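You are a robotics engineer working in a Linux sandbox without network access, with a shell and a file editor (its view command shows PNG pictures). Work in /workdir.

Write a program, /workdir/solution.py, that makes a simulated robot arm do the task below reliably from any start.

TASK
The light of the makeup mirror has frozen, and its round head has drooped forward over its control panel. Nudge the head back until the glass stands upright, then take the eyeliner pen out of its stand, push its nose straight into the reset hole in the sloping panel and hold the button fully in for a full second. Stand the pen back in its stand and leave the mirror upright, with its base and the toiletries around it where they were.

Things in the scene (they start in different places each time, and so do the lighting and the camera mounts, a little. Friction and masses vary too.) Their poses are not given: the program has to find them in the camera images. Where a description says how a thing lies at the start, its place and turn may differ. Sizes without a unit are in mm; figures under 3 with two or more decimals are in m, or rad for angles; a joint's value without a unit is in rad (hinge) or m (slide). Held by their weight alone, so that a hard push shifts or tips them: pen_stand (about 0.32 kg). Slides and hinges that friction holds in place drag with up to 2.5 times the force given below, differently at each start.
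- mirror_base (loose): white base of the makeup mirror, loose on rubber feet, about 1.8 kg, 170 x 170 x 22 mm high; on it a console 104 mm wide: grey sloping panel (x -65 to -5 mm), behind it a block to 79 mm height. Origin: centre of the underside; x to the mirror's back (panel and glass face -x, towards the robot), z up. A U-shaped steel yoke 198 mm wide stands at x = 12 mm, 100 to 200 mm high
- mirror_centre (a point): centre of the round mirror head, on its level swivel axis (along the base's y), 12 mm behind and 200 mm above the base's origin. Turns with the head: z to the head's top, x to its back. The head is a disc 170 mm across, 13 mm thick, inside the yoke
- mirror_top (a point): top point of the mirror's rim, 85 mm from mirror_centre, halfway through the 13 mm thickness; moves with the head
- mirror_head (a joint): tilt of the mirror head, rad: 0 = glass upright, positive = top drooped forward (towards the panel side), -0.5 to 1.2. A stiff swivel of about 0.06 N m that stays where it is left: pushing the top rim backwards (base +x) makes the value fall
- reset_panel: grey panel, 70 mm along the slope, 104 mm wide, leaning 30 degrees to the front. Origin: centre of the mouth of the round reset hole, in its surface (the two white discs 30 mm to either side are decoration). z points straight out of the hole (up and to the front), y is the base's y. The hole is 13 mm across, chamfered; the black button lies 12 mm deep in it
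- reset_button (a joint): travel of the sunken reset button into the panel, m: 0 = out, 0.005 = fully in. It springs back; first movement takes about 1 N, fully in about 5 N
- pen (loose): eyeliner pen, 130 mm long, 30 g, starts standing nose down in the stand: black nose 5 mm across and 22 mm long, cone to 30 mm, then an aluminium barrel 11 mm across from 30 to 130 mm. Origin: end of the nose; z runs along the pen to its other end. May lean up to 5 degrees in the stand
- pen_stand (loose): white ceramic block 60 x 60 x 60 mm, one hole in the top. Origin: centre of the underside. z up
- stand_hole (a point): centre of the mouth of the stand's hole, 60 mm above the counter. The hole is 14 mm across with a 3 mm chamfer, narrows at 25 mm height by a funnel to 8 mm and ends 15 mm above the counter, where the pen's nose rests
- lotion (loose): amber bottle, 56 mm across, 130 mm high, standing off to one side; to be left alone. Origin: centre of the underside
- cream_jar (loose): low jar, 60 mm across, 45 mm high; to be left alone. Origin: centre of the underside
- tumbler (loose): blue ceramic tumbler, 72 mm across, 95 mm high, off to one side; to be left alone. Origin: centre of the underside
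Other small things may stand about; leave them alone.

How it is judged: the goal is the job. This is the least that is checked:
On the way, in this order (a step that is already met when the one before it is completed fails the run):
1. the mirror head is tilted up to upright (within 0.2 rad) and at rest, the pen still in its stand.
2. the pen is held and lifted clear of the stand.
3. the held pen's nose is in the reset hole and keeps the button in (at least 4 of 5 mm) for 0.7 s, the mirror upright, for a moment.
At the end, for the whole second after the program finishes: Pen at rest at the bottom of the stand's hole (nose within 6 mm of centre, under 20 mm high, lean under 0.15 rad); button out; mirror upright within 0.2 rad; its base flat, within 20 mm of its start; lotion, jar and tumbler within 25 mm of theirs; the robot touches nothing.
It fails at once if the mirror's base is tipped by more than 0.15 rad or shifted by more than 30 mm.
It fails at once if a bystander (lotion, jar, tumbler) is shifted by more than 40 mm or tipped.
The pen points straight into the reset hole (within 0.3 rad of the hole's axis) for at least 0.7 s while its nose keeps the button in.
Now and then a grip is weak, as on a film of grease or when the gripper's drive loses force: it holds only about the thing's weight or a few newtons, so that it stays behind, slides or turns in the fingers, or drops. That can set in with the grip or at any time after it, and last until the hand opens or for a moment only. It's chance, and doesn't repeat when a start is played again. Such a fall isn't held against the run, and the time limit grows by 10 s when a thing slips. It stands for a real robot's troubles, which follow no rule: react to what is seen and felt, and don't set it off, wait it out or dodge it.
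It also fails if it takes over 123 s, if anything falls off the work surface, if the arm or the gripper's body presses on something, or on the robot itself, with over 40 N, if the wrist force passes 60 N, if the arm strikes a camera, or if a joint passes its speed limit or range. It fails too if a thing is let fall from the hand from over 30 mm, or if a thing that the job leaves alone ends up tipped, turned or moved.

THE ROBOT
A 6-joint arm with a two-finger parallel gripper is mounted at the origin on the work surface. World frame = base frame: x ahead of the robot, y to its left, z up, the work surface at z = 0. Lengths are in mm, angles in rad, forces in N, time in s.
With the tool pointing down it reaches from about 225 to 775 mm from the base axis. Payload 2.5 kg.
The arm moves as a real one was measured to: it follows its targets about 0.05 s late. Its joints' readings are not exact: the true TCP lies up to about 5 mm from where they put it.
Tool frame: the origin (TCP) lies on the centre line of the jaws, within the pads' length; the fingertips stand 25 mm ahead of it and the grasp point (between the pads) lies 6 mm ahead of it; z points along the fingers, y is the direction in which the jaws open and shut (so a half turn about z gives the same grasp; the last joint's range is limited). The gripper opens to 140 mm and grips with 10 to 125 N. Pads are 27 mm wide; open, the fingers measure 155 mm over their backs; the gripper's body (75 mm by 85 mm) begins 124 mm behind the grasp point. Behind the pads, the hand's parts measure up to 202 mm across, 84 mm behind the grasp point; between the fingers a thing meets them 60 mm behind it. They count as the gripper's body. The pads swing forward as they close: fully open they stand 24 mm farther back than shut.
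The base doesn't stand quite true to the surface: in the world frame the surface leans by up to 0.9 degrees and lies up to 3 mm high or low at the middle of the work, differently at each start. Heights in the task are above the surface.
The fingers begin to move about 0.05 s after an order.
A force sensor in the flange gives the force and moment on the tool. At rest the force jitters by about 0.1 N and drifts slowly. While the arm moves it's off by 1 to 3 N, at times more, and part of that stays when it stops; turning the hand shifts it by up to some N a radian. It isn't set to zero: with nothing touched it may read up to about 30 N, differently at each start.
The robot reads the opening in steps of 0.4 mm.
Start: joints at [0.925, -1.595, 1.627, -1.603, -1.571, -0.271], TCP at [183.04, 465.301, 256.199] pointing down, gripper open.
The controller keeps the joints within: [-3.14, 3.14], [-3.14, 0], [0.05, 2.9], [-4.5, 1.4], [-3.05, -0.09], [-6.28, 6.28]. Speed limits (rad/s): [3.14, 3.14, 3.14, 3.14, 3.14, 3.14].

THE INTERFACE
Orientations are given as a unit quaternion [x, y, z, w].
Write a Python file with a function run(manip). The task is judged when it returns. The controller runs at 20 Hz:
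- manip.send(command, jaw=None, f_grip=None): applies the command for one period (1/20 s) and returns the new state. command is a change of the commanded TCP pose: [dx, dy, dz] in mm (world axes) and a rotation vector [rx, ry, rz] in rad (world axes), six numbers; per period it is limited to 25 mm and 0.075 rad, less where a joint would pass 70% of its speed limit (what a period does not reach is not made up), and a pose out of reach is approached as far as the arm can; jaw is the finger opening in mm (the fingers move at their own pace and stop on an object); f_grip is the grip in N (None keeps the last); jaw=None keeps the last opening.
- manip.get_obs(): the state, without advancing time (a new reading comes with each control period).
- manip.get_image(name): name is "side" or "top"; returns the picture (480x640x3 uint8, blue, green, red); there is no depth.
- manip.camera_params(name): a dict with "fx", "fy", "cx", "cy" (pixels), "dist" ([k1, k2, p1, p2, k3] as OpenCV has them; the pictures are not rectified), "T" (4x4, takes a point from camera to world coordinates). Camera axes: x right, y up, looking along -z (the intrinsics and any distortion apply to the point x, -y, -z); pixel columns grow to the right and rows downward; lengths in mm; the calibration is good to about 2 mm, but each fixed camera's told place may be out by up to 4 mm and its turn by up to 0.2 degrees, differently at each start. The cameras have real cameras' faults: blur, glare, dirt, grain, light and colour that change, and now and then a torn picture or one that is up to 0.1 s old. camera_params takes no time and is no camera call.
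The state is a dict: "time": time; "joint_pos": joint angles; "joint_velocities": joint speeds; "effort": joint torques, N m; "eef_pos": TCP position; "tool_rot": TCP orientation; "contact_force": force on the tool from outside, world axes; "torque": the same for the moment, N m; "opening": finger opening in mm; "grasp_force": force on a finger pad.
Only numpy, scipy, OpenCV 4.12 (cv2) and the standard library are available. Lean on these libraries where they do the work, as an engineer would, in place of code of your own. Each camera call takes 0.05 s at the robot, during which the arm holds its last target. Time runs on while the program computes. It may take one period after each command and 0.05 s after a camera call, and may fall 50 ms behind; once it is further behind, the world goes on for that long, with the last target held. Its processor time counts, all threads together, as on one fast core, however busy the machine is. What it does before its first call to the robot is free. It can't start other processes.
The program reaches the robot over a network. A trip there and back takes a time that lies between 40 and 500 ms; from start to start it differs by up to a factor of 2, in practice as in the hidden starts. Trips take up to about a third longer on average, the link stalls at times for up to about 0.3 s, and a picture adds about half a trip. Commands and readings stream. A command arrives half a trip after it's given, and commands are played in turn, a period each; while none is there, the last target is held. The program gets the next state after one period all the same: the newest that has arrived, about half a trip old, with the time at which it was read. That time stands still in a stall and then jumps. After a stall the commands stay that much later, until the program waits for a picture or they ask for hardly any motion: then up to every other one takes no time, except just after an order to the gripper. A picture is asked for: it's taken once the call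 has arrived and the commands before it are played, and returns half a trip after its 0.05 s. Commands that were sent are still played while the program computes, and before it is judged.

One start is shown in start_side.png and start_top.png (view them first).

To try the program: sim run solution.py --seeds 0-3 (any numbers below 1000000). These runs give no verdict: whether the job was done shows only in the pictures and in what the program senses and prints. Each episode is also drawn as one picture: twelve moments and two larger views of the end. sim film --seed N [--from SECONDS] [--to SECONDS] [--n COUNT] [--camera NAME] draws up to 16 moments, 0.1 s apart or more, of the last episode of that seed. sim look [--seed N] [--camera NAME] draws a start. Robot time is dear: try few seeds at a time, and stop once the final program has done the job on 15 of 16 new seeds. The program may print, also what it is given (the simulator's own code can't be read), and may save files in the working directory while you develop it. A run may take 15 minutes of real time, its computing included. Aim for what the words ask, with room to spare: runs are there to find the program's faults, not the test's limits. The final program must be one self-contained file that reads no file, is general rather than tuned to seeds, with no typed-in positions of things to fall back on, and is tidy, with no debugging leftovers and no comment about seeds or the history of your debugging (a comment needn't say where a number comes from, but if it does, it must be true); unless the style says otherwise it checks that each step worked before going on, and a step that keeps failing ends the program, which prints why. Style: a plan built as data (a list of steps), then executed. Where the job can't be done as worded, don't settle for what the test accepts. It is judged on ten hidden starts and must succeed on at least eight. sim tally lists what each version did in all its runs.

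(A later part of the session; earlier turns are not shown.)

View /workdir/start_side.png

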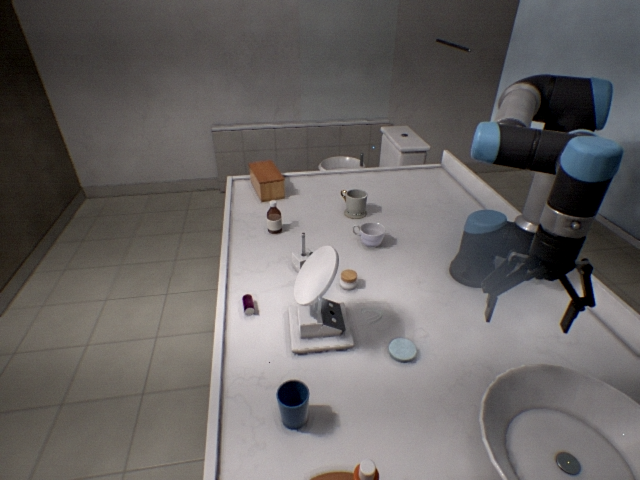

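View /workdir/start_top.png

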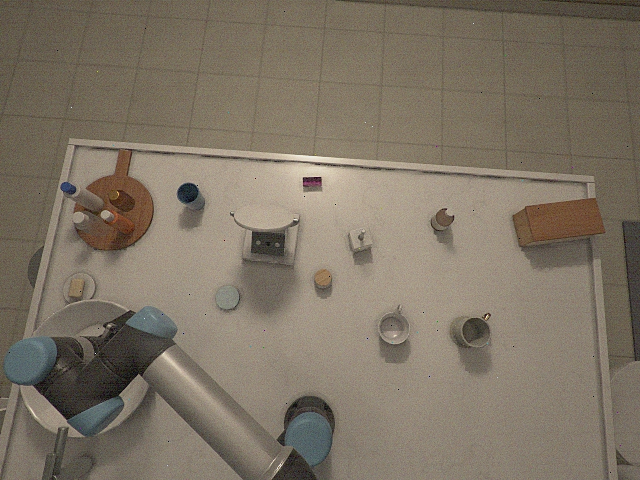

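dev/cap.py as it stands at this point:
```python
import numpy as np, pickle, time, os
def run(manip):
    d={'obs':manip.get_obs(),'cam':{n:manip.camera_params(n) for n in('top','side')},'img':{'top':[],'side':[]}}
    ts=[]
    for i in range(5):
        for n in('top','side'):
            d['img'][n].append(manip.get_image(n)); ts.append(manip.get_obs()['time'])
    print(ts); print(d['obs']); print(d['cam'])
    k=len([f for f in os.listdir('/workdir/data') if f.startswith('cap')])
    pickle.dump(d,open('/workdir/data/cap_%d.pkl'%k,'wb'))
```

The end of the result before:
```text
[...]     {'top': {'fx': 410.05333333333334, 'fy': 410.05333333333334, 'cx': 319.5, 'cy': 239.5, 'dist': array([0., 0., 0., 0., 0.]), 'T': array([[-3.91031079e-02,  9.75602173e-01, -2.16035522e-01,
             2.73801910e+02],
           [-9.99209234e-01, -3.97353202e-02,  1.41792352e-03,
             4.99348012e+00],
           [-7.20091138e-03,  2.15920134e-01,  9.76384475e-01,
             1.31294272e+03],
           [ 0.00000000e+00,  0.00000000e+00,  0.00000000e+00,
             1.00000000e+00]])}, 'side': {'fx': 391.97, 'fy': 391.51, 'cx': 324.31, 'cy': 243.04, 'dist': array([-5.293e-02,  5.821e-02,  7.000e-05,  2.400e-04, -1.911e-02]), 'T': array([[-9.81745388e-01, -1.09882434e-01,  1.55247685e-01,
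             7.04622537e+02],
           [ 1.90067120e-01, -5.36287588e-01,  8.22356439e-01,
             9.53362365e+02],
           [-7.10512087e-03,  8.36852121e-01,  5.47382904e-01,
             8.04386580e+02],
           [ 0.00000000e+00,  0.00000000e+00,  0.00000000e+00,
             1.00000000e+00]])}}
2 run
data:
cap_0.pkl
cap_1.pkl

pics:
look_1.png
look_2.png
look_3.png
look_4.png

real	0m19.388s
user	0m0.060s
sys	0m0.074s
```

```bash
cd /workdir; sed -i 's/    print(ts); print(d\[.obs.\]); print(d\[.cam.\])/    print(ts[-1])/' dev/cap.py; sed -i 's/range(5)/range(4)/' dev/cap.py; sim run dev/cap.py --seeds 2-11 | grep -v peaks | tr '\n' ' '; cat > dev/v.py <<'E'
import pickle,sys,cv2,numpy as np
def load(k): return pickle.load(open('/workdir/data/cap_%d.pkl'%k,'rb'))
if __name__=='__main__':
    rows=[]
    for k in range(4):
        d=load(k)
        t=np.mean(d['img']['top'],0)[150:310,200:440]; s=np.mean(d['img']['side'],0)[190:370,240:400]
        rows.append(np.hstack([cv2.resize(t,(810,540),interpolation=cv2.INTER_CUBIC),cv2.resize(s,(480,540),interpolation=cv2.INTER_CUBIC)]))
    cv2.imwrite('pics/a.png',np.vstack(rows[:2]));cv2.imwrite('pics/b.png',np.vstack(rows[2:]))
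E
python3 dev/v.py
```

View /workdir/pics/a.png

View /workdir/pics/b.png

```text
seed 2: ran (5.12 s)   printed:     3.675 seed 3: ran (5.13 s)   printed:     3.6833 seed 4: ran (4.58 s)   printed:     3.1667 seed 5: ran (3.83 s)   printed:     2.45 seed 6: ran (3.93 s)   printed:     2.5333 seed 7: ran (5.36 s)   printed:     3.9083 seed 8: ran (3.9 s)   printed:     2.5167 seed 9: ran (3.84 s)   printed:     2.4583 seed 10: ran (4.09 s)   printed:     2.6917 seed 11: ran (5.42 s)   printed:     3.9583 10 run 
[ WARN:0@0.326] global loadsave.cpp:1063 imwrite_ Unsupported depth image for selected encoder is fallbacked to CV_8U.
```

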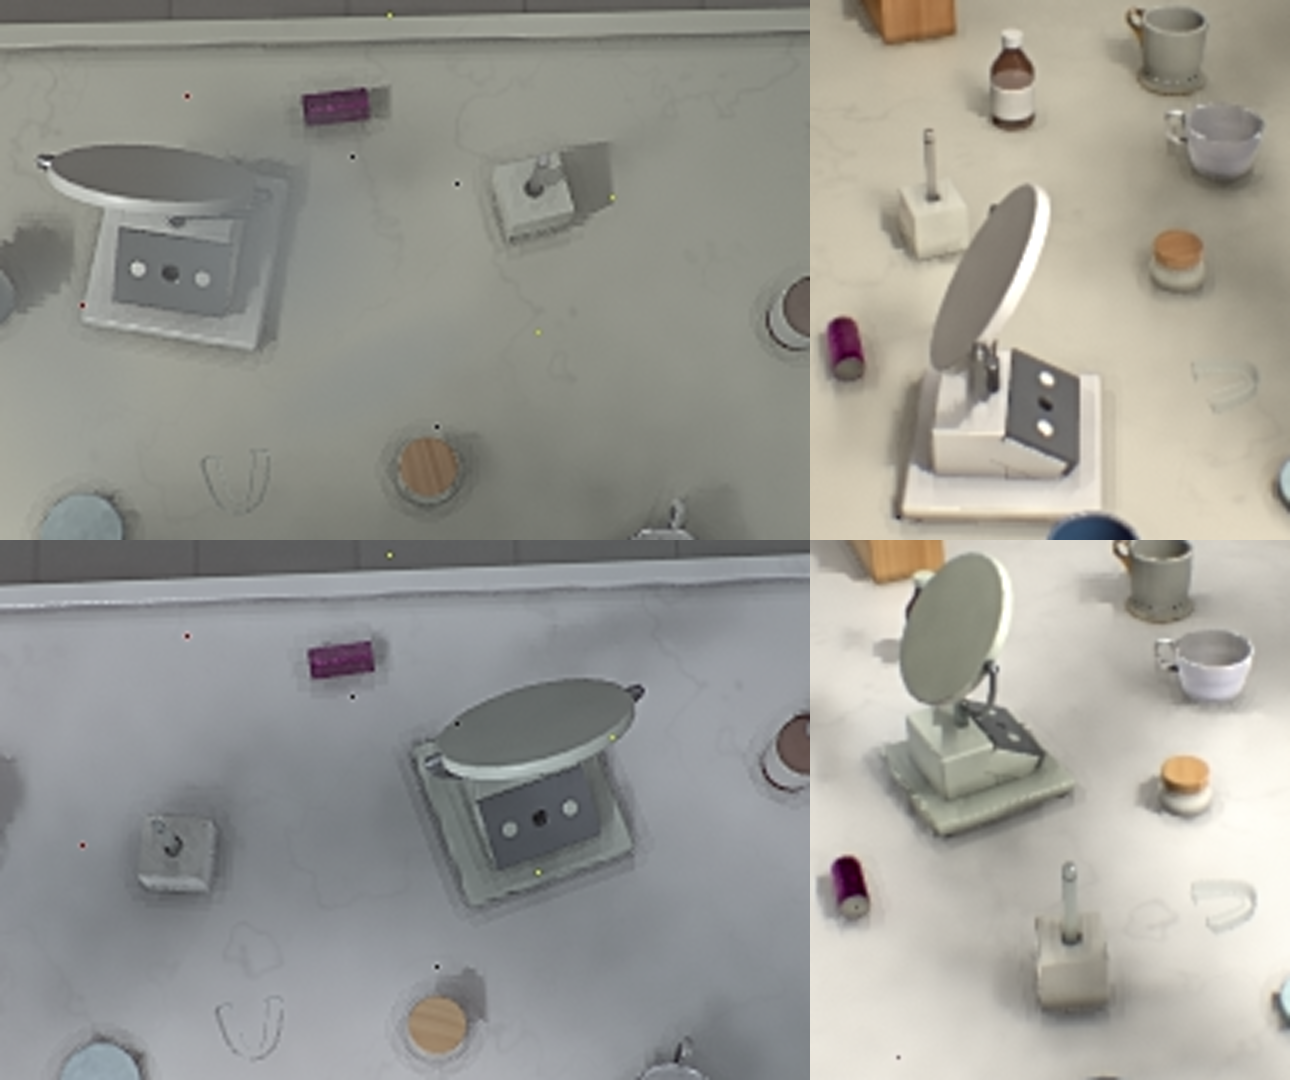

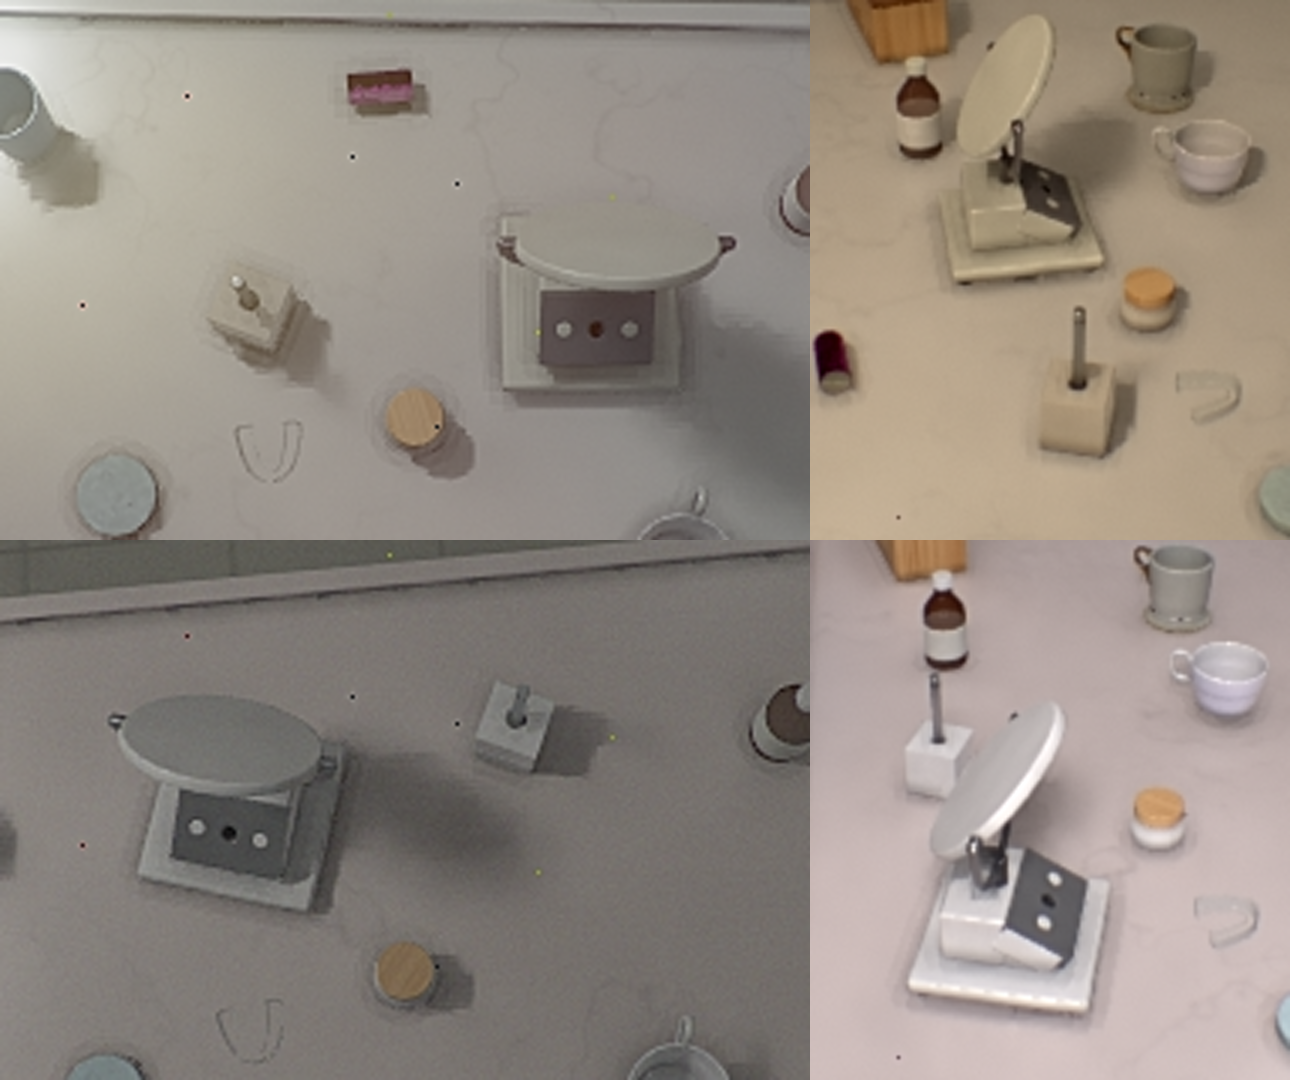

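```bash
cd /workdir; ls data; cat > dev/v2.py <<'E'
from v import *
rows=[]
for k in range(4,12):
    d=load(k)
    t=np.mean(d['img']['top'],0)[160:320,200:440]; s=np.mean(d['img']['side'],0)[185:385,240:400]
    rows.append(np.hstack([cv2.resize(t,(600,400),interpolation=cv2.INTER_CUBIC),cv2.resize(s,(320,400),interpolation=cv2.INTER_CUBIC)]).clip(0,255).astype(np.uint8))
cv2.imwrite('/workdir/pics/a.png',np.vstack([np.hstack(rows[0:2]),np.hstack(rows[2:4])]));cv2.imwrite('/workdir/pics/b.png',np.vstack([np.hstack(rows[4:6]),np.hstack(rows[6:8])]))
E
python3 dev/v2.py
```

View /workdir/pics/a.png

View /workdir/pics/b.png

```text
cap_0.pkl
cap_1.pkl
cap_10.pkl
cap_11.pkl
cap_2.pkl
cap_3.pkl
cap_4.pkl
cap_5.pkl
cap_6.pkl
cap_7.pkl
cap_8.pkl
cap_9.pkl
```

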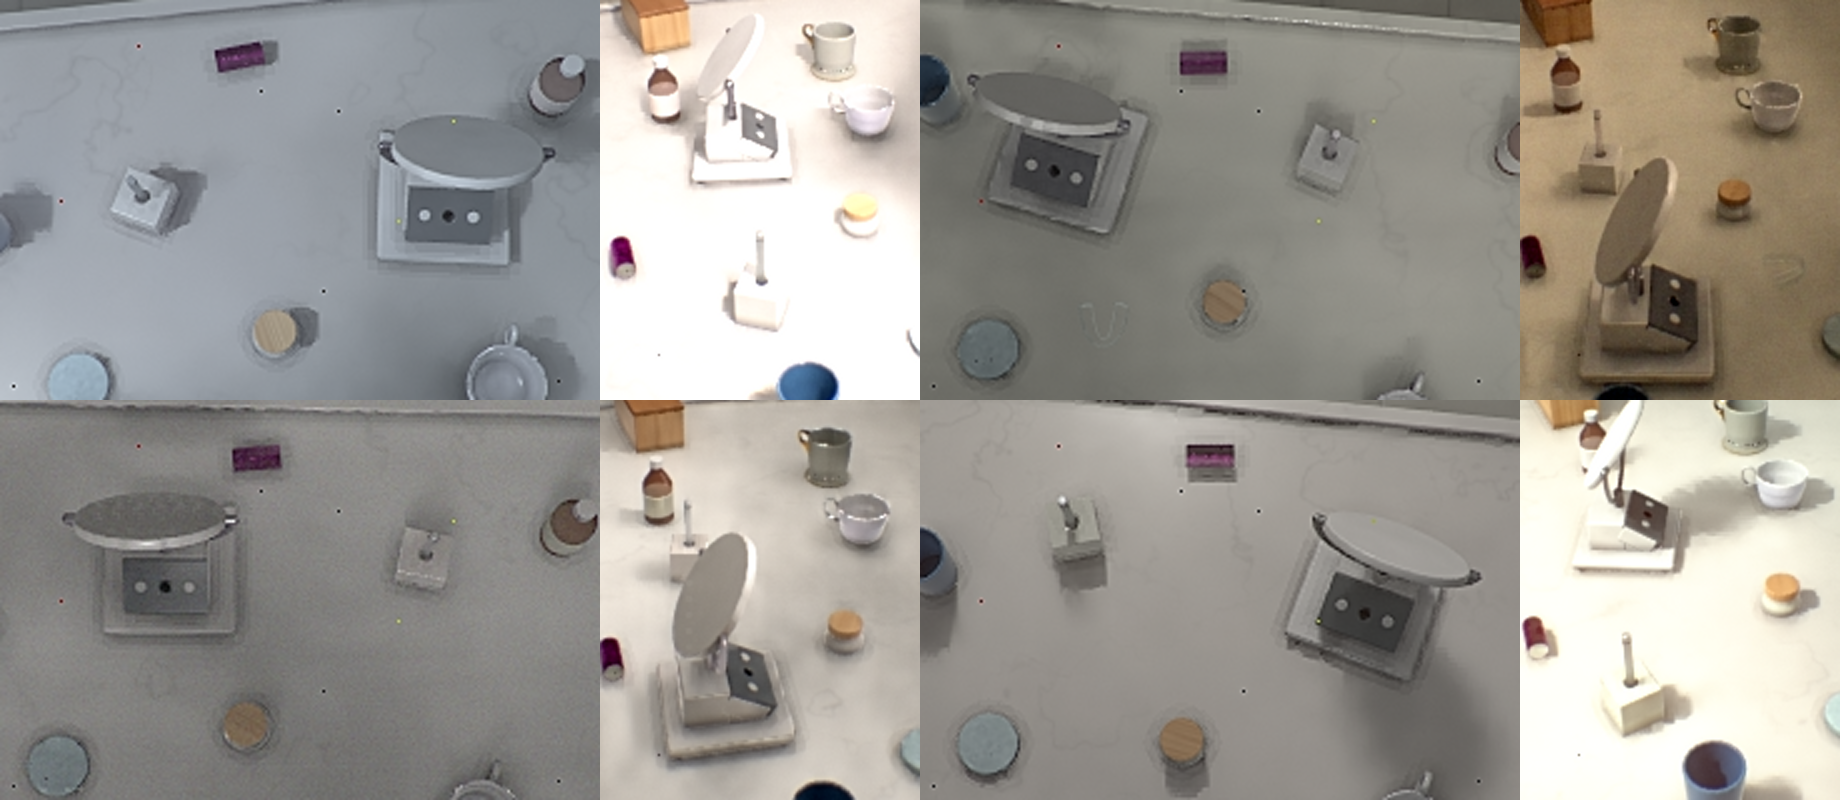

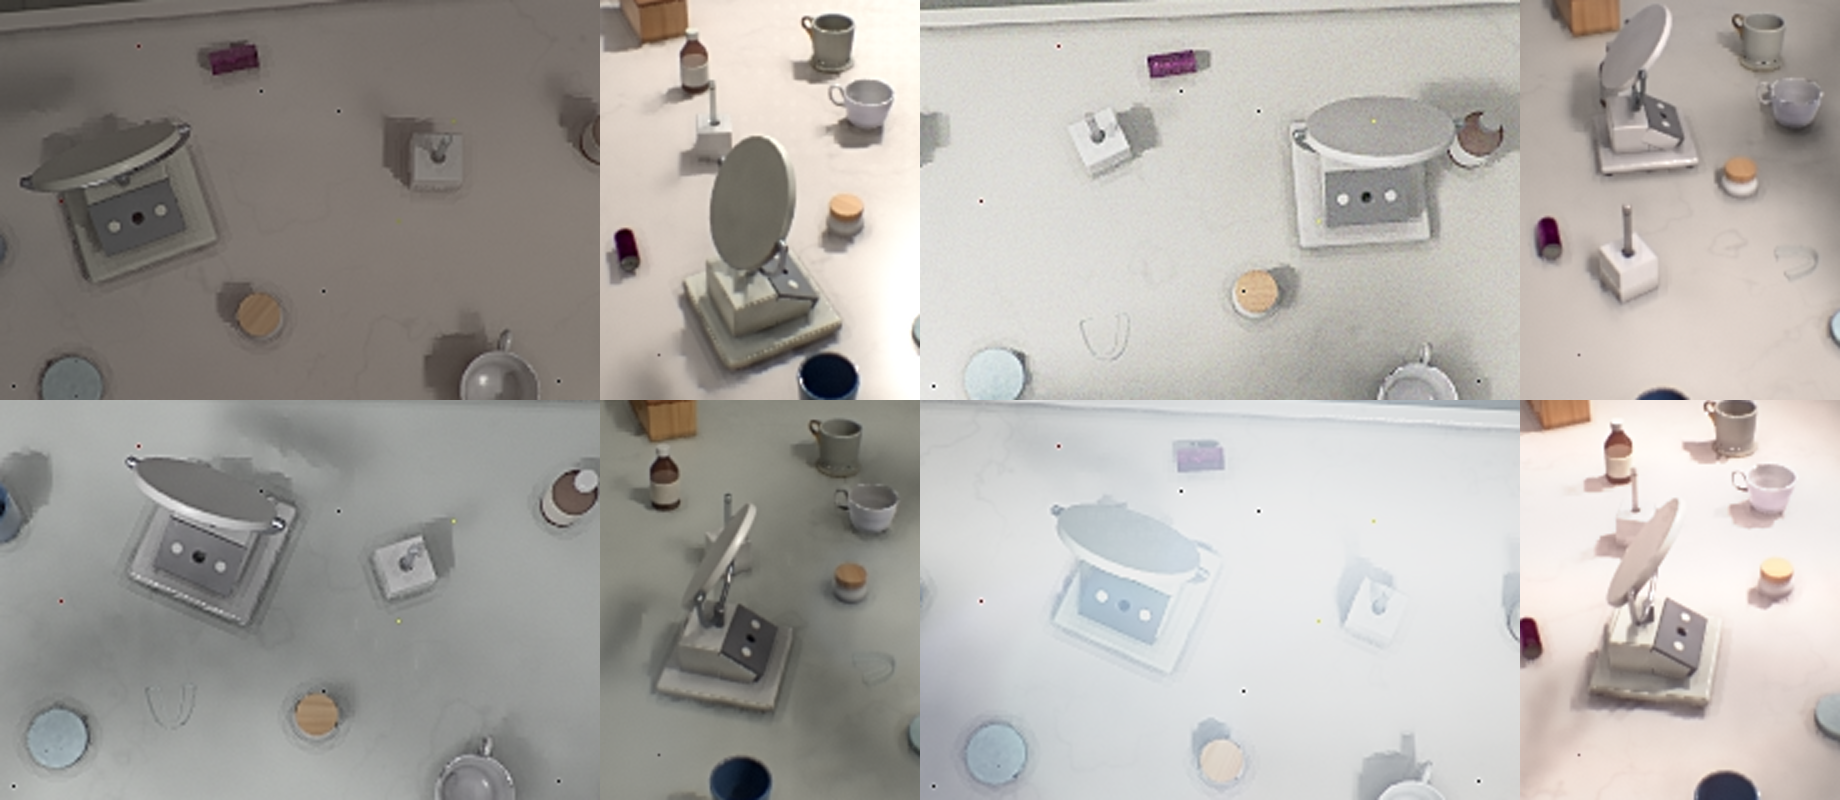

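```bash
cd /workdir; cat > dev/p1.py <<'E'
from v import *
from scipy import ndimage as ndi, optimize as opt
import time
class Cam:
    def __init__(s,p):
        s.K=np.array([[p['fx'],0,p['cx']],[0,p['fy'],p['cy']],[0,0,1.]]); s.d=np.array(p['dist'],float)
        T=np.array(p['T']); s.R=(T[:3,:3]*[1,-1,-1]); s.c=T[:3,3]
    def px(s,P):
        q=(np.asarray(P,float)-s.c)@s.R; x=q[...,0]/q[...,2]; y=q[...,1]/q[...,2]
        k1,k2,p1,p2,k3=s.d; r=x*x+y*y; f=1+r*(k1+r*(k2+r*k3))
        return np.stack([s.K[0,0]*(x*f+2*p1*x*y+p2*(r+2*x*x))+s.K[0,2],s.K[1,1]*(y*f+p1*(r+2*y*y)+2*p2*x*y)+s.K[1,2]],-1)
    def ray(s,uv):
        n=cv2.undistortPoints(np.array(uv,float).reshape(1,1,2),s.K,s.d)[0,0]
        v=s.R@[n[0],n[1],1]; return v/np.linalg.norm(v)
def samp(im,uv): return ndi.map_coordinates(im,[uv[...,1],uv[...,0]],order=1,mode='nearest')
def Rz(a): return np.array([[np.cos(a),-np.sin(a),0],[np.sin(a),np.cos(a),0],[0,0,1]])
S=np.array([np.cos(np.pi/6),0,.5])
def pat(u,v):
    e=lambda d:1/(1+np.exp(np.clip(d/1.,-30,30)))
    return 1-e(np.maximum(abs(u)-35,abs(v)-52))+1.3*e(np.hypot(u,abs(v)-30)-7)-.9*e(np.hypot(u,v)-7)
if __name__=='__main__':
  for k in range(12):
    d=load(k); cam=Cam(d['cam']['top']); cs=Cam(d['cam']['side'])
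    fr=np.array(d['img']['top'],np.float32).mean(-1); g=np.median(fr,0); gs=np.median(np.array(d['img']['side'],np.float32).mean(-1),0)
    t0=time.time()
    X,Y=np.meshgrid(np.arange(300,800,2.5),np.arange(-450,450,2.5),indexing='ij')
    rect=samp(g,cam.px(np.stack([X,Y,X*0+61.5],-1))).astype(np.float32)
    best=(-1,)
    a=np.arange(-20,21)*2.5; A,B=np.meshgrid(a,a,indexing='ij')
    for yaw in np.radians(np.arange(-48,49,6)):
        u=(A*np.cos(yaw)+B*np.sin(yaw))/.95; v=-A*np.sin(yaw)+B*np.cos(yaw)
        m=((abs(u)<24)&(abs(v)<46)).astype(np.float32)
        r=cv2.matchTemplate(rect,pat(u,v).astype(np.float32),cv2.TM_CCOEFF_NORMED,mask=m); r[~np.isfinite(r)]=0
        i,j=np.unravel_index(r.argmax(),r.shape)
        if r[i,j]>best[0]:
            r2=r.copy(); r2[max(0,i-25):i+25,max(0,j-25):j+25]=0
            best=(r[i,j],X[i+20,j+20],Y[i+20,j+20],yaw,r2.max())
    U,V=np.meshgrid(np.arange(-16,16.1,2),np.arange(-44,44.1,2)); U=U.ravel();V=V.ravel(); P=U[:,None]*S+V[:,None]*[0,1,0]; tp=pat(U,V)
    f=lambda p,cam=cam,g=g,z=61.5:-np.corrcoef(samp(g,cam.px(P@Rz(p[2]/50).T+[p[0],p[1],z])),tp)[0,1]
    x0=np.array([best[1],best[2],best[3]*50]); r=opt.minimize(f,x0,method='Nelder-Mead',options=dict(initial_simplex=x0+np.vstack([np.zeros(3),2*np.eye(3)]),xatol=.05,fatol=1e-4))
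    H=np.array([r.x[0],r.x[1],61.5]); uv=cs.px(H)
    b=max((np.corrcoef(samp(gs,cs.px(P@Rz(r.x[2]/50).T+H)+[du,dv]),tp)[0,1],du,dv) for du in np.arange(-5,5.1,.25) for dv in np.arange(-5,5.1,.25))
    r1=cam.ray(cam.px(H)); r2=cs.ray(uv+b[1:]); t=np.linalg.lstsq(np.c_[r1,-r2],cs.c-cam.c,rcond=None)[0]
    print(k,np.round(best,2),np.round([*r.x[:2],np.degrees(r.x[2]/50),-r.fun],2),np.round(b,2),(cam.c+t[0]*r1).round(1),(cs.c+t[1]*r2-cam.c-t[0]*r1).round(1),'noise',np.std(fr[0]-fr[1]).round(1),fr.mean((1,2)).round(0))
E
python3 dev/p1.py
```

```text
0 [ 9.10e-01  5.85e+02  2.05e+02 -2.10e-01  4.20e-01] [584.03 204.21 -10.43   0.95] [ 0.96  2.5  -1.75] [582.3 203.   68.3] [-4.8  1.7 -0.9] noise 1.3 [120. 120. 124. 120. 108.]
1 [ 9.300e-01  5.700e+02 -1.225e+02  3.100e-01  4.600e-01] [ 569.56 -123.08   17.53    0.95] [ 0.77 -0.75 -0.75] [ 569.  -122.9   63.7] [ 2.8 -0.9  0.8] noise 1.4 [119. 119. 119. 127. 119.]
2 [ 8.400e-01  5.075e+02 -1.575e+02  0.000e+00  4.300e-01] [ 506.55 -157.11    0.99    0.9 ] [0.76 0.5  0.  ] [ 506.4 -157.    62. ] [-1.6  0.5 -0.4] noise 2.0 [105. 107. 115. 109.]
3 [ 9.200e-01  5.800e+02  1.525e+02 -3.100e-01  4.300e-01] [579.03 151.2  -17.74   0.97] [0.96 0.   0.75] [579.6 151.5  59.1] [-0.5  0.2 -0.1] noise 5.2 [95. 91. 95. 91.]
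4 [ 9.200e-01  5.025e+02 -1.875e+02 -1.000e-01  4.400e-01] [ 501.77 -188.55   -8.22    0.98] [ 0.89 -0.75  0.75] [ 502.5 -189.2   57.5] [ 1.8 -0.6  0.4] noise 1.3 [122. 122. 122. 125.]
5 [ 9.700e-01  5.725e+02  2.225e+02 -2.100e-01  4.600e-01] [572.5  222.94 -11.95   0.98] [ 0.95 -0.75  0.5 ] [573.  223.3  59.6] [ 1.5 -0.6  0.3] noise 4.1 [98. 98. 97. 98.]
6 [7.900e-01 5.675e+02 1.575e+02 0.000e+00 4.000e-01] [566.61 157.11   0.69   0.86] [ 0.93  0.   -0.25] [566.5 157.   62.3] [ 0.1 -0.   0. ] noise 8.3 [ 98. 100. 100.  99.]
7 [ 9.000e-01  5.500e+02 -1.625e+02 -3.100e-01  4.200e-01] [ 549.2  -162.93  -15.32    0.95] [ 0.94 -0.75  0.  ] [ 549.4 -163.    60.7] [ 2.3 -0.7  0.6] noise 2.3 [114. 108. 109. 108.]
8 [9.00e-01 5.45e+02 1.85e+02 2.10e-01 4.20e-01] [544.38 183.82  14.43   0.95] [ 0.5   1.75 -0.75] [543.7 183.3  65. ] [-3.9  1.5 -0.6] noise 4.0 [89. 94. 92. 89.]
9 [ 9.300e-01  5.550e+02 -1.875e+02  0.000e+00  4.400e-01] [ 554.37 -186.99    1.65    0.95] [0.92 0.5  1.5 ] [ 555.6 -187.9   56. ] [-3.1  1.  -0.8] noise 10.1 [158. 161. 157. 176.]
10 [ 8.600e-01  5.775e+02  1.150e+02 -4.200e-01  4.800e-01] [577.45 114.08 -21.56   0.92] [0.96 0.75 0.75] [577.8 114.3  59.7] [-2.5  0.9 -0.4] noise 2.6 [132. 137. 129. 123.]
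11 [ 8.500e-01  5.325e+02  1.350e+02 -3.100e-01  3.900e-01] [532.01 134.39 -20.99   0.93] [ 0.95 -3.    0.5 ] [532.8 134.8  57.8] [ 7.4 -2.7  1.3] noise 26.6 [165. 162. 161. 182.]
```

```bash
cd /workdir; cat > dev/p2.py <<'E'
from p1 import *
def clean(fr):
    g=np.median(np.array([f/f.mean() for f in np.array(fr,np.float32)]),0)*100
    k=np.ones((3,3),np.uint8);k[1,1]=0
    lo,hi=cv2.erode(g,k),cv2.dilate(g,k)
    bad=((g<lo-25)|(g>hi+25)).any(-1)
    g[bad]=cv2.medianBlur(g,3)[bad]
    return g.mean(-1)
def find(g,cam,step=2.):
    X,Y=np.meshgrid(np.arange(280,800,step),np.arange(-450,450,step),indexing='ij')
    rect=samp(g,cam.px(np.stack([X,Y,X*0+60],-1))).astype(np.float32)
    rect=cv2.GaussianBlur(rect,(0,0),.8)
    gx=cv2.Sobel(rect,-1,0,1)/8; gy=cv2.Sobel(rect,-1,1,0)/8
    a=np.arange(-18,19)*step; A,B=np.meshgrid(a,a,indexing='ij'); R=np.hypot(A,B)
    mean=lambda im,m:cv2.filter2D(im,-1,(m/m.sum()).astype(np.float32))
    ring=(R>13)&(R<25)
    face=mean(rect,ring); sd=np.sqrt(np.maximum(mean(rect*rect,ring)-face**2,0))
    dark=face-mean(rect,R<7)
    best=np.zeros_like(rect); by=best.copy()
    for yaw in np.radians(np.arange(0,90,7.5)):
        tot=0
        for q in range(4):
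            c,s=np.cos(yaw+q*np.pi/2),np.sin(yaw+q*np.pi/2)
            m=np.exp(-((A*c+B*s-30)/1.5)**2)*(abs(-A*s+B*c)<26)
            e=abs(mean(gx*c+gy*s,m).astype(np.float32)); tot=tot+e/(e+.15*np.abs(dark)+.3)
        by[tot>best]=yaw; best=np.maximum(best,tot)
    sc=best/4*np.clip(dark,0,None)/(np.clip(dark,0,None)+2*sd+2)
    out=[]
    for n in range(5):
        i,j=np.unravel_index(sc.argmax(),sc.shape); out.append((sc[i,j],X[i,j],Y[i,j],np.degrees(by[i,j]),best[i,j],dark[i,j],sd[i,j])); sc[max(0,i-15):i+15,max(0,j-15):j+15]=0
    return out
if __name__=='__main__':
  np.set_printoptions(suppress=True,linewidth=200)
  for k in range(12):
    d=load(k); cam=Cam(d['cam']['top']); g=clean(d['img']['top'][:3]); t=time.time()
    print(k,np.round(find(g,cam)[:3],2).tolist(),round(time.time()-t,2))
E
python3 dev/p2.py
```

```text
0 [[0.27, 656.0, -132.0, 15.0, 1.6, 48.11, 11.08], [0.26, 590.0, 200.0, 0.0, 1.9, 15.45, 5.55], [0.24, 580.0, 400.0, 82.5, 3.28, 4.09, 4.0]] 2.91
1 [[0.3, 576.0, -120.0, 60.0, 1.9, 16.9, 4.11], [0.28, 558.0, 212.0, 82.5, 1.84, 20.49, 5.5], [0.22, 404.0, -40.0, 60.0, 1.92, 13.05, 6.42]] 2.83
2 [[0.3, 512.0, -158.0, 45.0, 1.87, 19.23, 4.47], [0.29, 666.0, 360.0, 0.0, 2.84, 6.11, 3.34], [0.22, 522.0, 154.0, 60.0, 2.01, 21.29, 13.17]] 2.88
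3 [[0.32, 590.0, 406.0, 45.0, 2.52, 11.33, 4.36], [0.32, 662.0, -128.0, 67.5, 1.95, 47.92, 11.94], [0.29, 588.0, 148.0, 7.5, 2.3, 12.73, 5.16]] 2.91
4 [[0.34, 566.0, 188.0, 67.5, 2.05, 50.28, 12.06], [0.34, 508.0, -190.0, 37.5, 2.03, 23.09, 4.96], [0.27, 554.0, 348.0, 82.5, 2.76, 6.96, 4.33]] 3.02
5 [[0.32, 626.0, -122.0, 67.5, 1.81, 41.63, 7.79], [0.27, 580.0, 222.0, 37.5, 1.77, 17.87, 4.56], [0.23, 732.0, 48.0, 7.5, 2.65, 22.13, 19.92]] 3.2
6 [[0.32, 616.0, -166.0, 82.5, 1.68, 40.84, 5.47], [0.23, 656.0, 206.0, 60.0, 3.09, 2.92, 2.52], [0.22, 574.0, 162.0, 0.0, 1.8, 21.67, 10.03]] 3.0
7 [[0.3, 576.0, 194.0, 15.0, 2.92, 14.97, 9.68], [0.29, 554.0, -164.0, 30.0, 1.86, 17.97, 4.24], [0.28, 514.0, 368.0, 22.5, 2.65, 9.88, 5.68]] 3.28
8 [[0.27, 586.0, -194.0, 82.5, 1.69, 45.85, 11.88], [0.24, 552.0, 182.0, 22.5, 1.63, 25.11, 7.99], [0.22, 330.0, -414.0, 67.5, 2.57, 7.39, 5.87]] 2.89
9 [[0.31, 648.0, 148.0, 22.5, 1.74, 52.21, 10.13], [0.28, 562.0, -188.0, 52.5, 1.69, 22.16, 4.55], [0.22, 638.0, 390.0, 7.5, 2.63, 7.22, 5.96]] 3.01
10 [[0.4, 576.0, -148.0, 22.5, 2.24, 39.85, 6.84], [0.26, 584.0, 112.0, 22.5, 1.68, 23.72, 6.21], [0.21, 560.0, 146.0, 52.5, 2.56, 10.46, 9.5]] 3.09
11 [[0.23, 530.0, 138.0, 75.0, 1.81, 7.64, 2.75], [0.23, 548.0, -184.0, 67.5, 1.39, 10.71, 1.86], [0.19, 550.0, 436.0, 37.5, 2.76, 5.53, 6.27]] 3.18
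```

```bash
cd /workdir; cat > dev/p3.py <<'E'
from p2 import *
ST=[(656,-132,15),(558,212,82),(522,154,60),(662,-128,67),(566,188,67),(626,-122,67),(616,-166,82),(576,194,15),(586,-194,82),(648,148,22),(576,-148,22),(548,-184,67)]
def crop(g,uv,w,h,z):
    c=cv2.getRectSubPix(g.astype(np.float32),(w,h),tuple(map(float,np.round(uv)+.5))); c=cv2.resize(c,None,fx=z,fy=z,interpolation=cv2.INTER_CUBIC)
    return cv2.normalize(c,None,0,255,cv2.NORM_MINMAX).astype(np.uint8)
if __name__=='__main__':
  T=[]
  for k in range(12):
    d=load(k); p=[*ST[k][:2],60]
    T.append(np.vstack([crop(clean(d['img']['top'][:3]),Cam(d['cam']['top']).px(p),44,44,6),crop(clean(d['img']['side'][:3]),Cam(d['cam']['side']).px(p)-[0,4],44,64,6)]))
  cv2.imwrite('/workdir/pics/a.png',np.vstack([np.hstack(T[:6]),np.hstack(T[6:])]))
E
python3 dev/p3.py
```

View /workdir/pics/a.png

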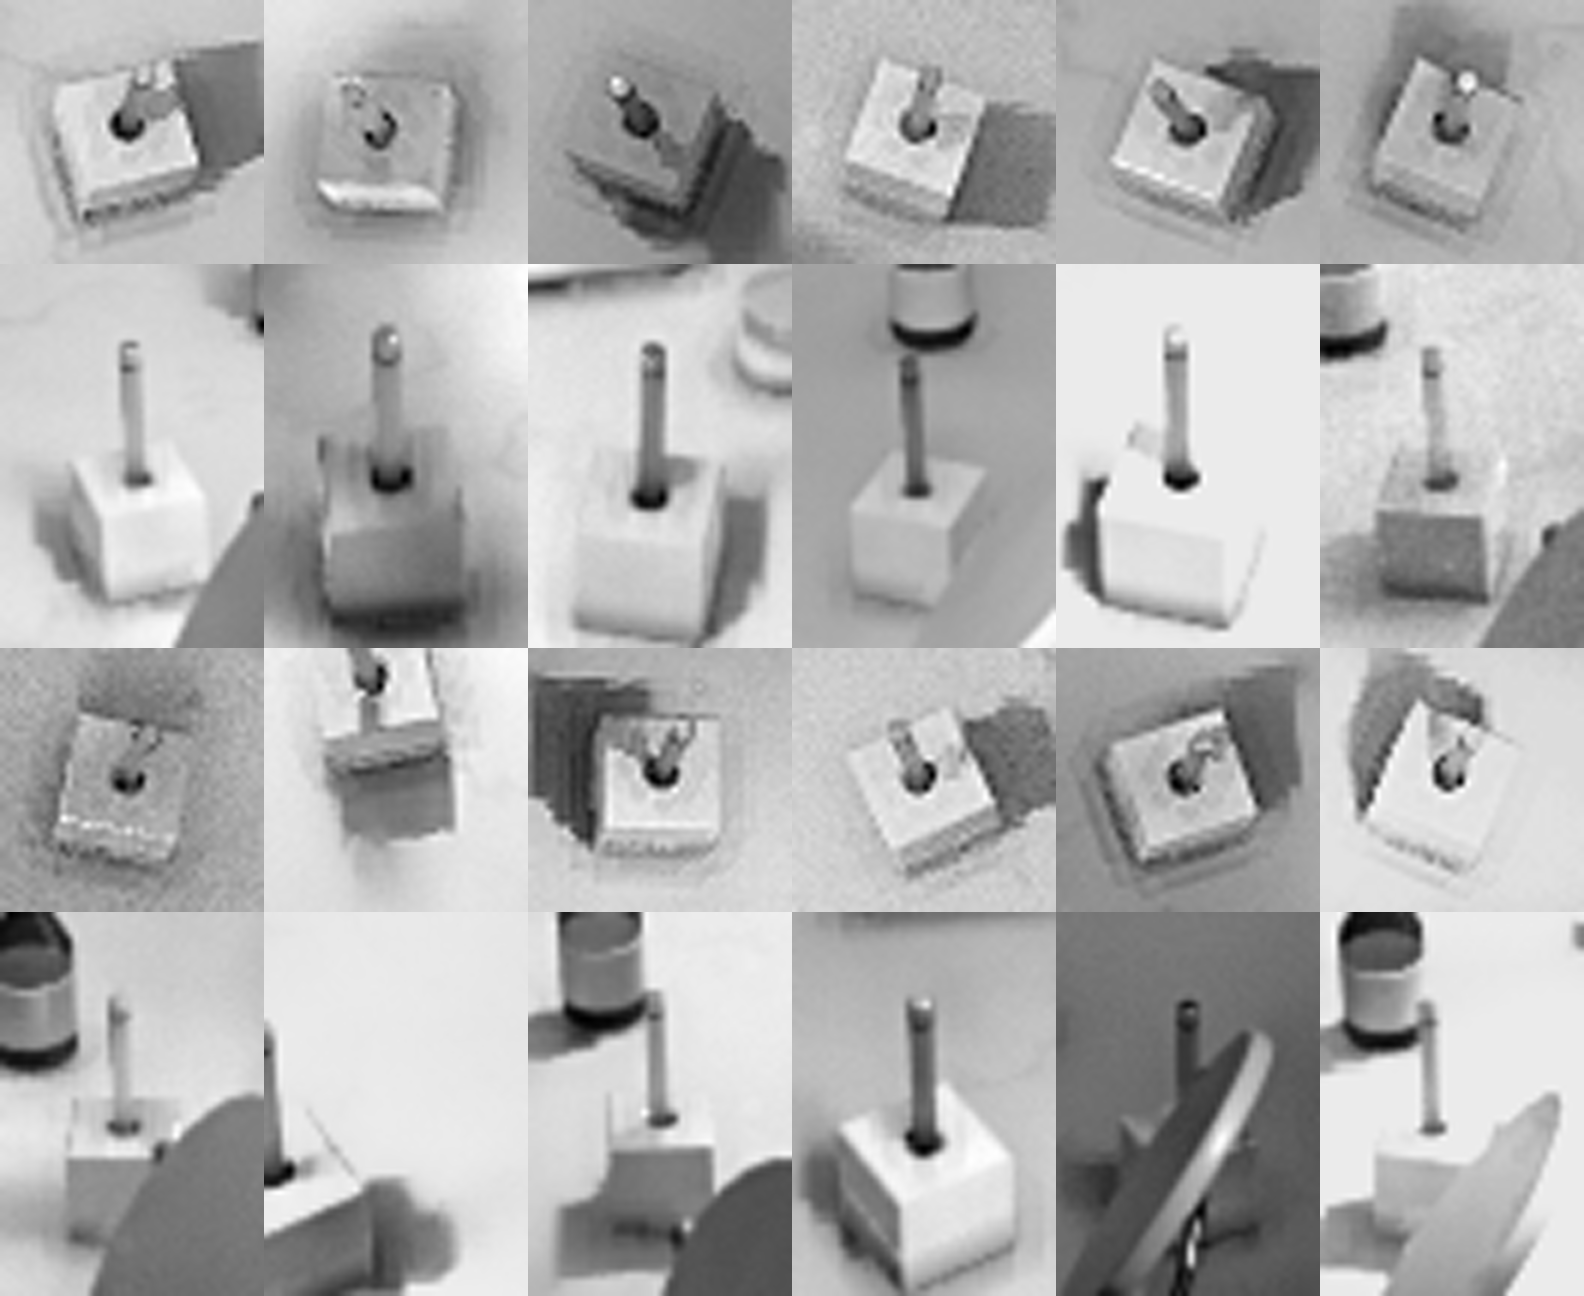

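```bash
cd /workdir; cat > dev/vis.py <<'E'
import cv2, numpy as np
from scipy import ndimage, optimize
from scipy.spatial.transform import Rotation

UP = np.array([0., 0., 1.])
SLOPE = np.radians(30)
HOLE = np.array([-35., 0., 61.])
UPHILL = np.array([np.cos(SLOPE), 0., np.sin(SLOPE)])
SWIVEL = np.array([12., 0., 200.])
def turn(v): return Rotation.from_rotvec(v).as_matrix()
def unit(v): return v / np.linalg.norm(v, axis=-1, keepdims=True)
def grid(*axes): return np.stack(np.meshgrid(*axes, indexing="ij"), -1)

class Camera:
    def __init__(self, p):
        self.K = np.array([[p["fx"], 0, p["cx"]], [0, p["fy"], p["cy"]], [0, 0, 1.]])
        self.dist = np.array(p["dist"], float)
        T = np.array(p["T"], float)
        self.R, self.pos = T[:3, :3] * [1, -1, -1], T[:3, 3].copy()
    def pixel(self, P):
        q = (np.asarray(P, float) - self.pos) @ self.R
        x, y = q[..., 0] / q[..., 2], q[..., 1] / q[..., 2]
        k1, k2, p1, p2, k3 = self.dist
        r = x * x + y * y
        f = 1 + r * (k1 + r * (k2 + r * k3))
        u = x * f + 2 * p1 * x * y + p2 * (r + 2 * x * x)
        v = y * f + p1 * (r + 2 * y * y) + 2 * p2 * x * y
        return np.stack([self.K[0, 0] * u + self.K[0, 2], self.K[1, 1] * v + self.K[1, 2]], -1)
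    def across(self, P):
        ray = unit(P - self.pos); right = unit(np.cross(self.R[:,1], ray))
        return np.array([right, np.cross(ray, right)])

class View:
    def __init__(self, cam, frames):
        self.cam = cam
        img = np.median([np.float32(f) * np.float32(100 / f.mean()) for f in frames], 0)
        ring = np.ones((3, 3), np.uint8); ring[1, 1] = 0
        dead = ((img < cv2.erode(img, ring) - 25) | (img > cv2.dilate(img, ring) + 25)).any(-1)
        img[dead] = cv2.medianBlur(img, 3)[dead]
        self.grey = img.mean(-1)
    def at(self, P):
        uv = self.cam.pixel(P)
        return ndimage.map_coordinates(self.grey, [uv[..., 1], uv[..., 0]], order=1, mode="nearest")

def ncc(a, b):
    a, b = a - a.mean(-1, keepdims=True), b - b.mean(-1, keepdims=True)
    return (a * b).sum(-1) / np.sqrt((a * a).sum(-1) * (b * b).sum(-1) + 1e-9)
def inside(d, soft=1.): return .5 - .5 * np.tanh(d / (2 * soft))
def climb(score, start, step):
    start = np.array(start, float); n=len(start)
    r = optimize.minimize(lambda u: -score(start + u * step), np.zeros(n), method="Nelder-Mead",
        options=dict(initial_simplex=np.vstack([np.zeros(n), np.eye(n)]), xatol=.03, fatol=1e-3))
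    return start + r.x * step, -r.fun
def panel_pattern(u, v):
    return (1.3 * inside(np.hypot(u, abs(v) - 30) - 7) - .9 * inside(np.hypot(u, v) - 7)
            - inside(np.maximum(abs(u) - 35, abs(v) - 52)))
def find_panel(top):
    step=2.5
    plan = grid(np.arange(300, 800, step), np.arange(-450, 450, step), [HOLE[2]])[:, :, 0]
    flat = top.at(plan)
    a, b = np.moveaxis(grid(*[np.arange(-20, 21) * step] * 2), -1, 0)
    found = []
    for yaw in np.radians(np.arange(-48, 49, 8)):
        u, v = a * np.cos(yaw) + b * np.sin(yaw), b * np.cos(yaw) - a * np.sin(yaw)
        mask = np.float32((abs(u) < 24) & (abs(v) < 46))
        m = np.nan_to_num(cv2.matchTemplate(flat, np.float32(panel_pattern(u, v)), cv2.TM_CCOEFF_NORMED, mask=mask), posinf=0)
        i, j = np.unravel_index(m.argmax(), m.shape)
        found.append((m[i, j], *plan[i + 20, j + 20, :2], yaw))
    uv = grid(np.arange(-20, 21, 2.), np.arange(-58, 59, 2.)).reshape(-1, 2)
    uv=uv[abs(uv[:,1])<45]
    P, pattern = uv @ [UPHILL, [0, 1, 0]], panel_pattern(*uv.T)
    p, s = climb(lambda p: ncc(top.at(P @ turn(p[2] * UP).T + [p[0], p[1], HOLE[2]]), pattern), max(found)[1:], [2, 2, .04])
    return np.array([p[0], p[1], HOLE[2]]), p[2], s

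def ringpts(r,a): return np.stack([r*np.cos(a),r*np.sin(a),0*a*r],-1)
def pen_ridge(side, foot, heights):
    right = unit(np.cross(UP, side.cam.pos - foot))
    o = grid(np.arange(-12, 12.1, 1.), np.radians(np.arange(-5, 5.1, 1.25)))
    c = foot + heights[:, None] * UP + (o[..., :1] + o[..., 1:] * heights)[..., None] * right
    mid = np.mean([side.at(c + d * right) for d in (-3, 0, 3)], 0)
    l, r = side.at(c - 11 * right), side.at(c + 11 * right)
    s = np.mean(np.tanh((np.minimum(l, r) - mid) / 6), -1)
    i = np.unravel_index(s.argmax(), s.shape)
    return s[i], o[i]
def find_stand(top, side, mirror):
    plan = grid(np.arange(280, 800, 2.), np.arange(-450, 450, 2.), [60.])[:, :, 0]
    flat = top.at(plan)
    core, soft = cv2.GaussianBlur(flat, (0, 0), 1.8), cv2.GaussianBlur(flat, (0, 0), 1.2)
    around = np.sort([np.roll(soft, (round(9 * np.cos(a)), round(9 * np.sin(a))), (0, 1)) for a in np.arange(12) * np.pi / 6], 0)
    spot = (around[2] - core)/(around[9]-around[2]+3)
    spot[np.linalg.norm(plan - mirror, axis=-1) < 135] = 0
    out=[]
    for n in range(6):
        i,j=np.unravel_index(spot.argmax(),spot.shape); c=plan[i,j]; sp=spot[i,j]; spot[max(0,i-12):i+12,max(0,j-12):j+12]=0
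        t=np.arange(-24,25,4.)
        yaws=np.radians(np.arange(0,360,5.)); N=ringpts(1.,yaws)[:,None]; Tn=np.cross(UP,N)
        sh=grid(np.arange(-4,5,2.),np.arange(-4,5,2.),[0.]).reshape(-1,1,1,3)
        E=c+sh+30*N+t[:,None]*Tn
        e=abs(np.tanh((top.at(E-2*N)-top.at(E+2*N))/5).mean(-1)).reshape(len(sh),4,-1).mean(1)
        out.append((sp,*c[:2],e.max(),pen_ridge(side,c,np.arange(15,80,4.))[0],(around[2]-core)[i,j]))
    return out
if __name__=='__main__':
    from v import load
    import time
    np.set_printoptions(suppress=True,linewidth=200)
    for k in range(12):
        d=load(k); t=time.time(); top,side=[View(Camera(d['cam'][n]),d['img'][n][:3]) for n in('top','side')]; t1=time.time()
        h,yaw,s=find_panel(top); t2=time.time(); o=find_stand(top,side,h-turn(yaw*UP)@[-35,0,0])
        print(k,h.round(1),round(yaw,2),round(s,2),np.round([t1-t,t2-t1,time.time()-t2],2)); print('   ',np.round(o[:4],2).tolist())
E
python3 dev/vis.py
```

```text
0 [584.1 204.3  61. ] -0.18 0.95 [1.63 1.3  0.15]
    [[3.83, 566.0, -386.0, 0.31, -0.14, 34.63], [3.55, 700.0, 322.0, 0.26, 0.88, 26.53], [3.12, 654.0, -128.0, 0.87, 1.0, 39.65], [2.91, 350.0, -228.0, 0.27, 0.06, 14.13]]
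1 [ 569.7 -123.1   61. ] 0.31 0.95 [0.3  1.32 0.15]
    [[4.09, 548.0, 218.0, 0.65, 0.79, 22.32], [2.39, 318.0, 258.0, 0.27, -0.06, 18.23], [2.09, 382.0, 286.0, 0.32, -0.1, 22.13], [2.02, 588.0, -352.0, 0.31, -0.09, 20.88]]
2 [ 506.7 -157.2   61. ] 0.02 0.88 [0.26 1.32 0.14]
    [[7.26, 592.0, -282.0, 0.18, 0.01, 46.31], [4.41, 532.0, 166.0, 0.66, 1.0, 35.9], [3.66, 796.0, -62.0, 0.35, 1.0, 16.8], [3.5, 674.0, -378.0, 0.27, -0.18, 30.87]]
3 [579.1 151.3  61. ] -0.31 0.97 [0.28 1.36 0.15]
    [[4.67, 616.0, 448.0, 0.58, -0.34, 58.91], [3.38, 702.0, 256.0, 0.22, 0.16, 16.68], [2.92, 664.0, -134.0, 0.81, 0.95, 38.35], [2.82, 318.0, 258.0, 0.33, -0.08, 37.02]]
4 [ 501.9 -188.6   61. ] -0.14 0.98 [0.26 1.32 0.15]
    [[3.21, 562.0, 184.0, 0.99, 0.99, 46.46], [2.94, 368.0, 246.0, 0.2, -0.12, 37.18], [1.65, 572.0, -324.0, 0.31, 0.15, 22.13], [1.31, 592.0, 158.0, 0.45, 0.0, 24.35]]
5 [572.6 223.   61. ] -0.21 0.97 [0.25 1.35 0.18]
    [[4.07, 626.0, -120.0, 0.89, 1.0, 38.95], [2.87, 314.0, 252.0, 0.29, -0.08, 23.01], [2.62, 668.0, -408.0, 0.31, 0.06, 26.4], [1.69, 362.0, 244.0, 0.26, 0.06, 12.58]]
6 [566.7 157.1  61. ] 0.01 0.84 [0.27 1.34 0.13]
    [[6.7, 616.0, -164.0, 0.91, 0.99, 40.08], [2.83, 650.0, 286.0, 0.25, -0.08, 25.16], [2.48, 792.0, 136.0, 0.51, 0.77, 14.07], [2.32, 796.0, 294.0, 0.38, 0.99, 14.15]]
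7 [ 549.3 -163.    61. ] -0.27 0.95 [0.2  1.31 0.15]
    [[5.22, 796.0, -360.0, 0.36, 1.0, 53.55], [3.61, 796.0, -328.0, 0.35, 1.0, 43.22], [3.39, 626.0, 210.0, 0.61, 1.0, 48.72], [3.29, 614.0, -304.0, 0.16, -0.07, 16.42]]
8 [544.5 183.9  61. ] 0.25 0.94 [0.24 1.28 0.16]
    [[3.02, 368.0, 306.0, 0.26, 0.08, 21.05], [2.56, 586.0, -194.0, 0.96, 0.65, 40.23], [2.25, 338.0, 314.0, 0.23, 0.0, 17.96], [1.96, 290.0, -450.0, 0.68, -0.19, 33.39]]
9 [ 554.5 -187.1   61. ] 0.03 0.95 [0.28 1.43 0.15]
    [[4.98, 648.0, 146.0, 0.95, 0.88, 51.29], [3.73, 372.0, 248.0, 0.25, -0.39, 35.57], [1.7, 792.0, -362.0, 0.32, 0.36, 10.17], [1.65, 678.0, 162.0, 0.44, -0.17, 11.44]]
10 [577.6 114.1  61. ] -0.38 0.9 [0.28 1.4  0.15]
    [[5.99, 576.0, -142.0, 0.97, 0.72, 39.31], [3.14, 348.0, -234.0, 0.28, -0.15, 21.17], [2.05, 794.0, 156.0, 0.31, 0.94, 12.01], [1.72, 408.0, -62.0, 0.44, -0.17, 12.2]]
11 [531.9 134.5  61. ] -0.36 0.86 [0.24 1.31 0.15]
    [[2.34, 556.0, -422.0, 0.19, 0.43, 10.01], [2.23, 280.0, -180.0, 0.29, -0.08, 17.51], [2.09, 546.0, -182.0, 0.48, 0.6, 10.12], [1.64, 322.0, -16.0, 0.22, 0.0, 7.96]]
```

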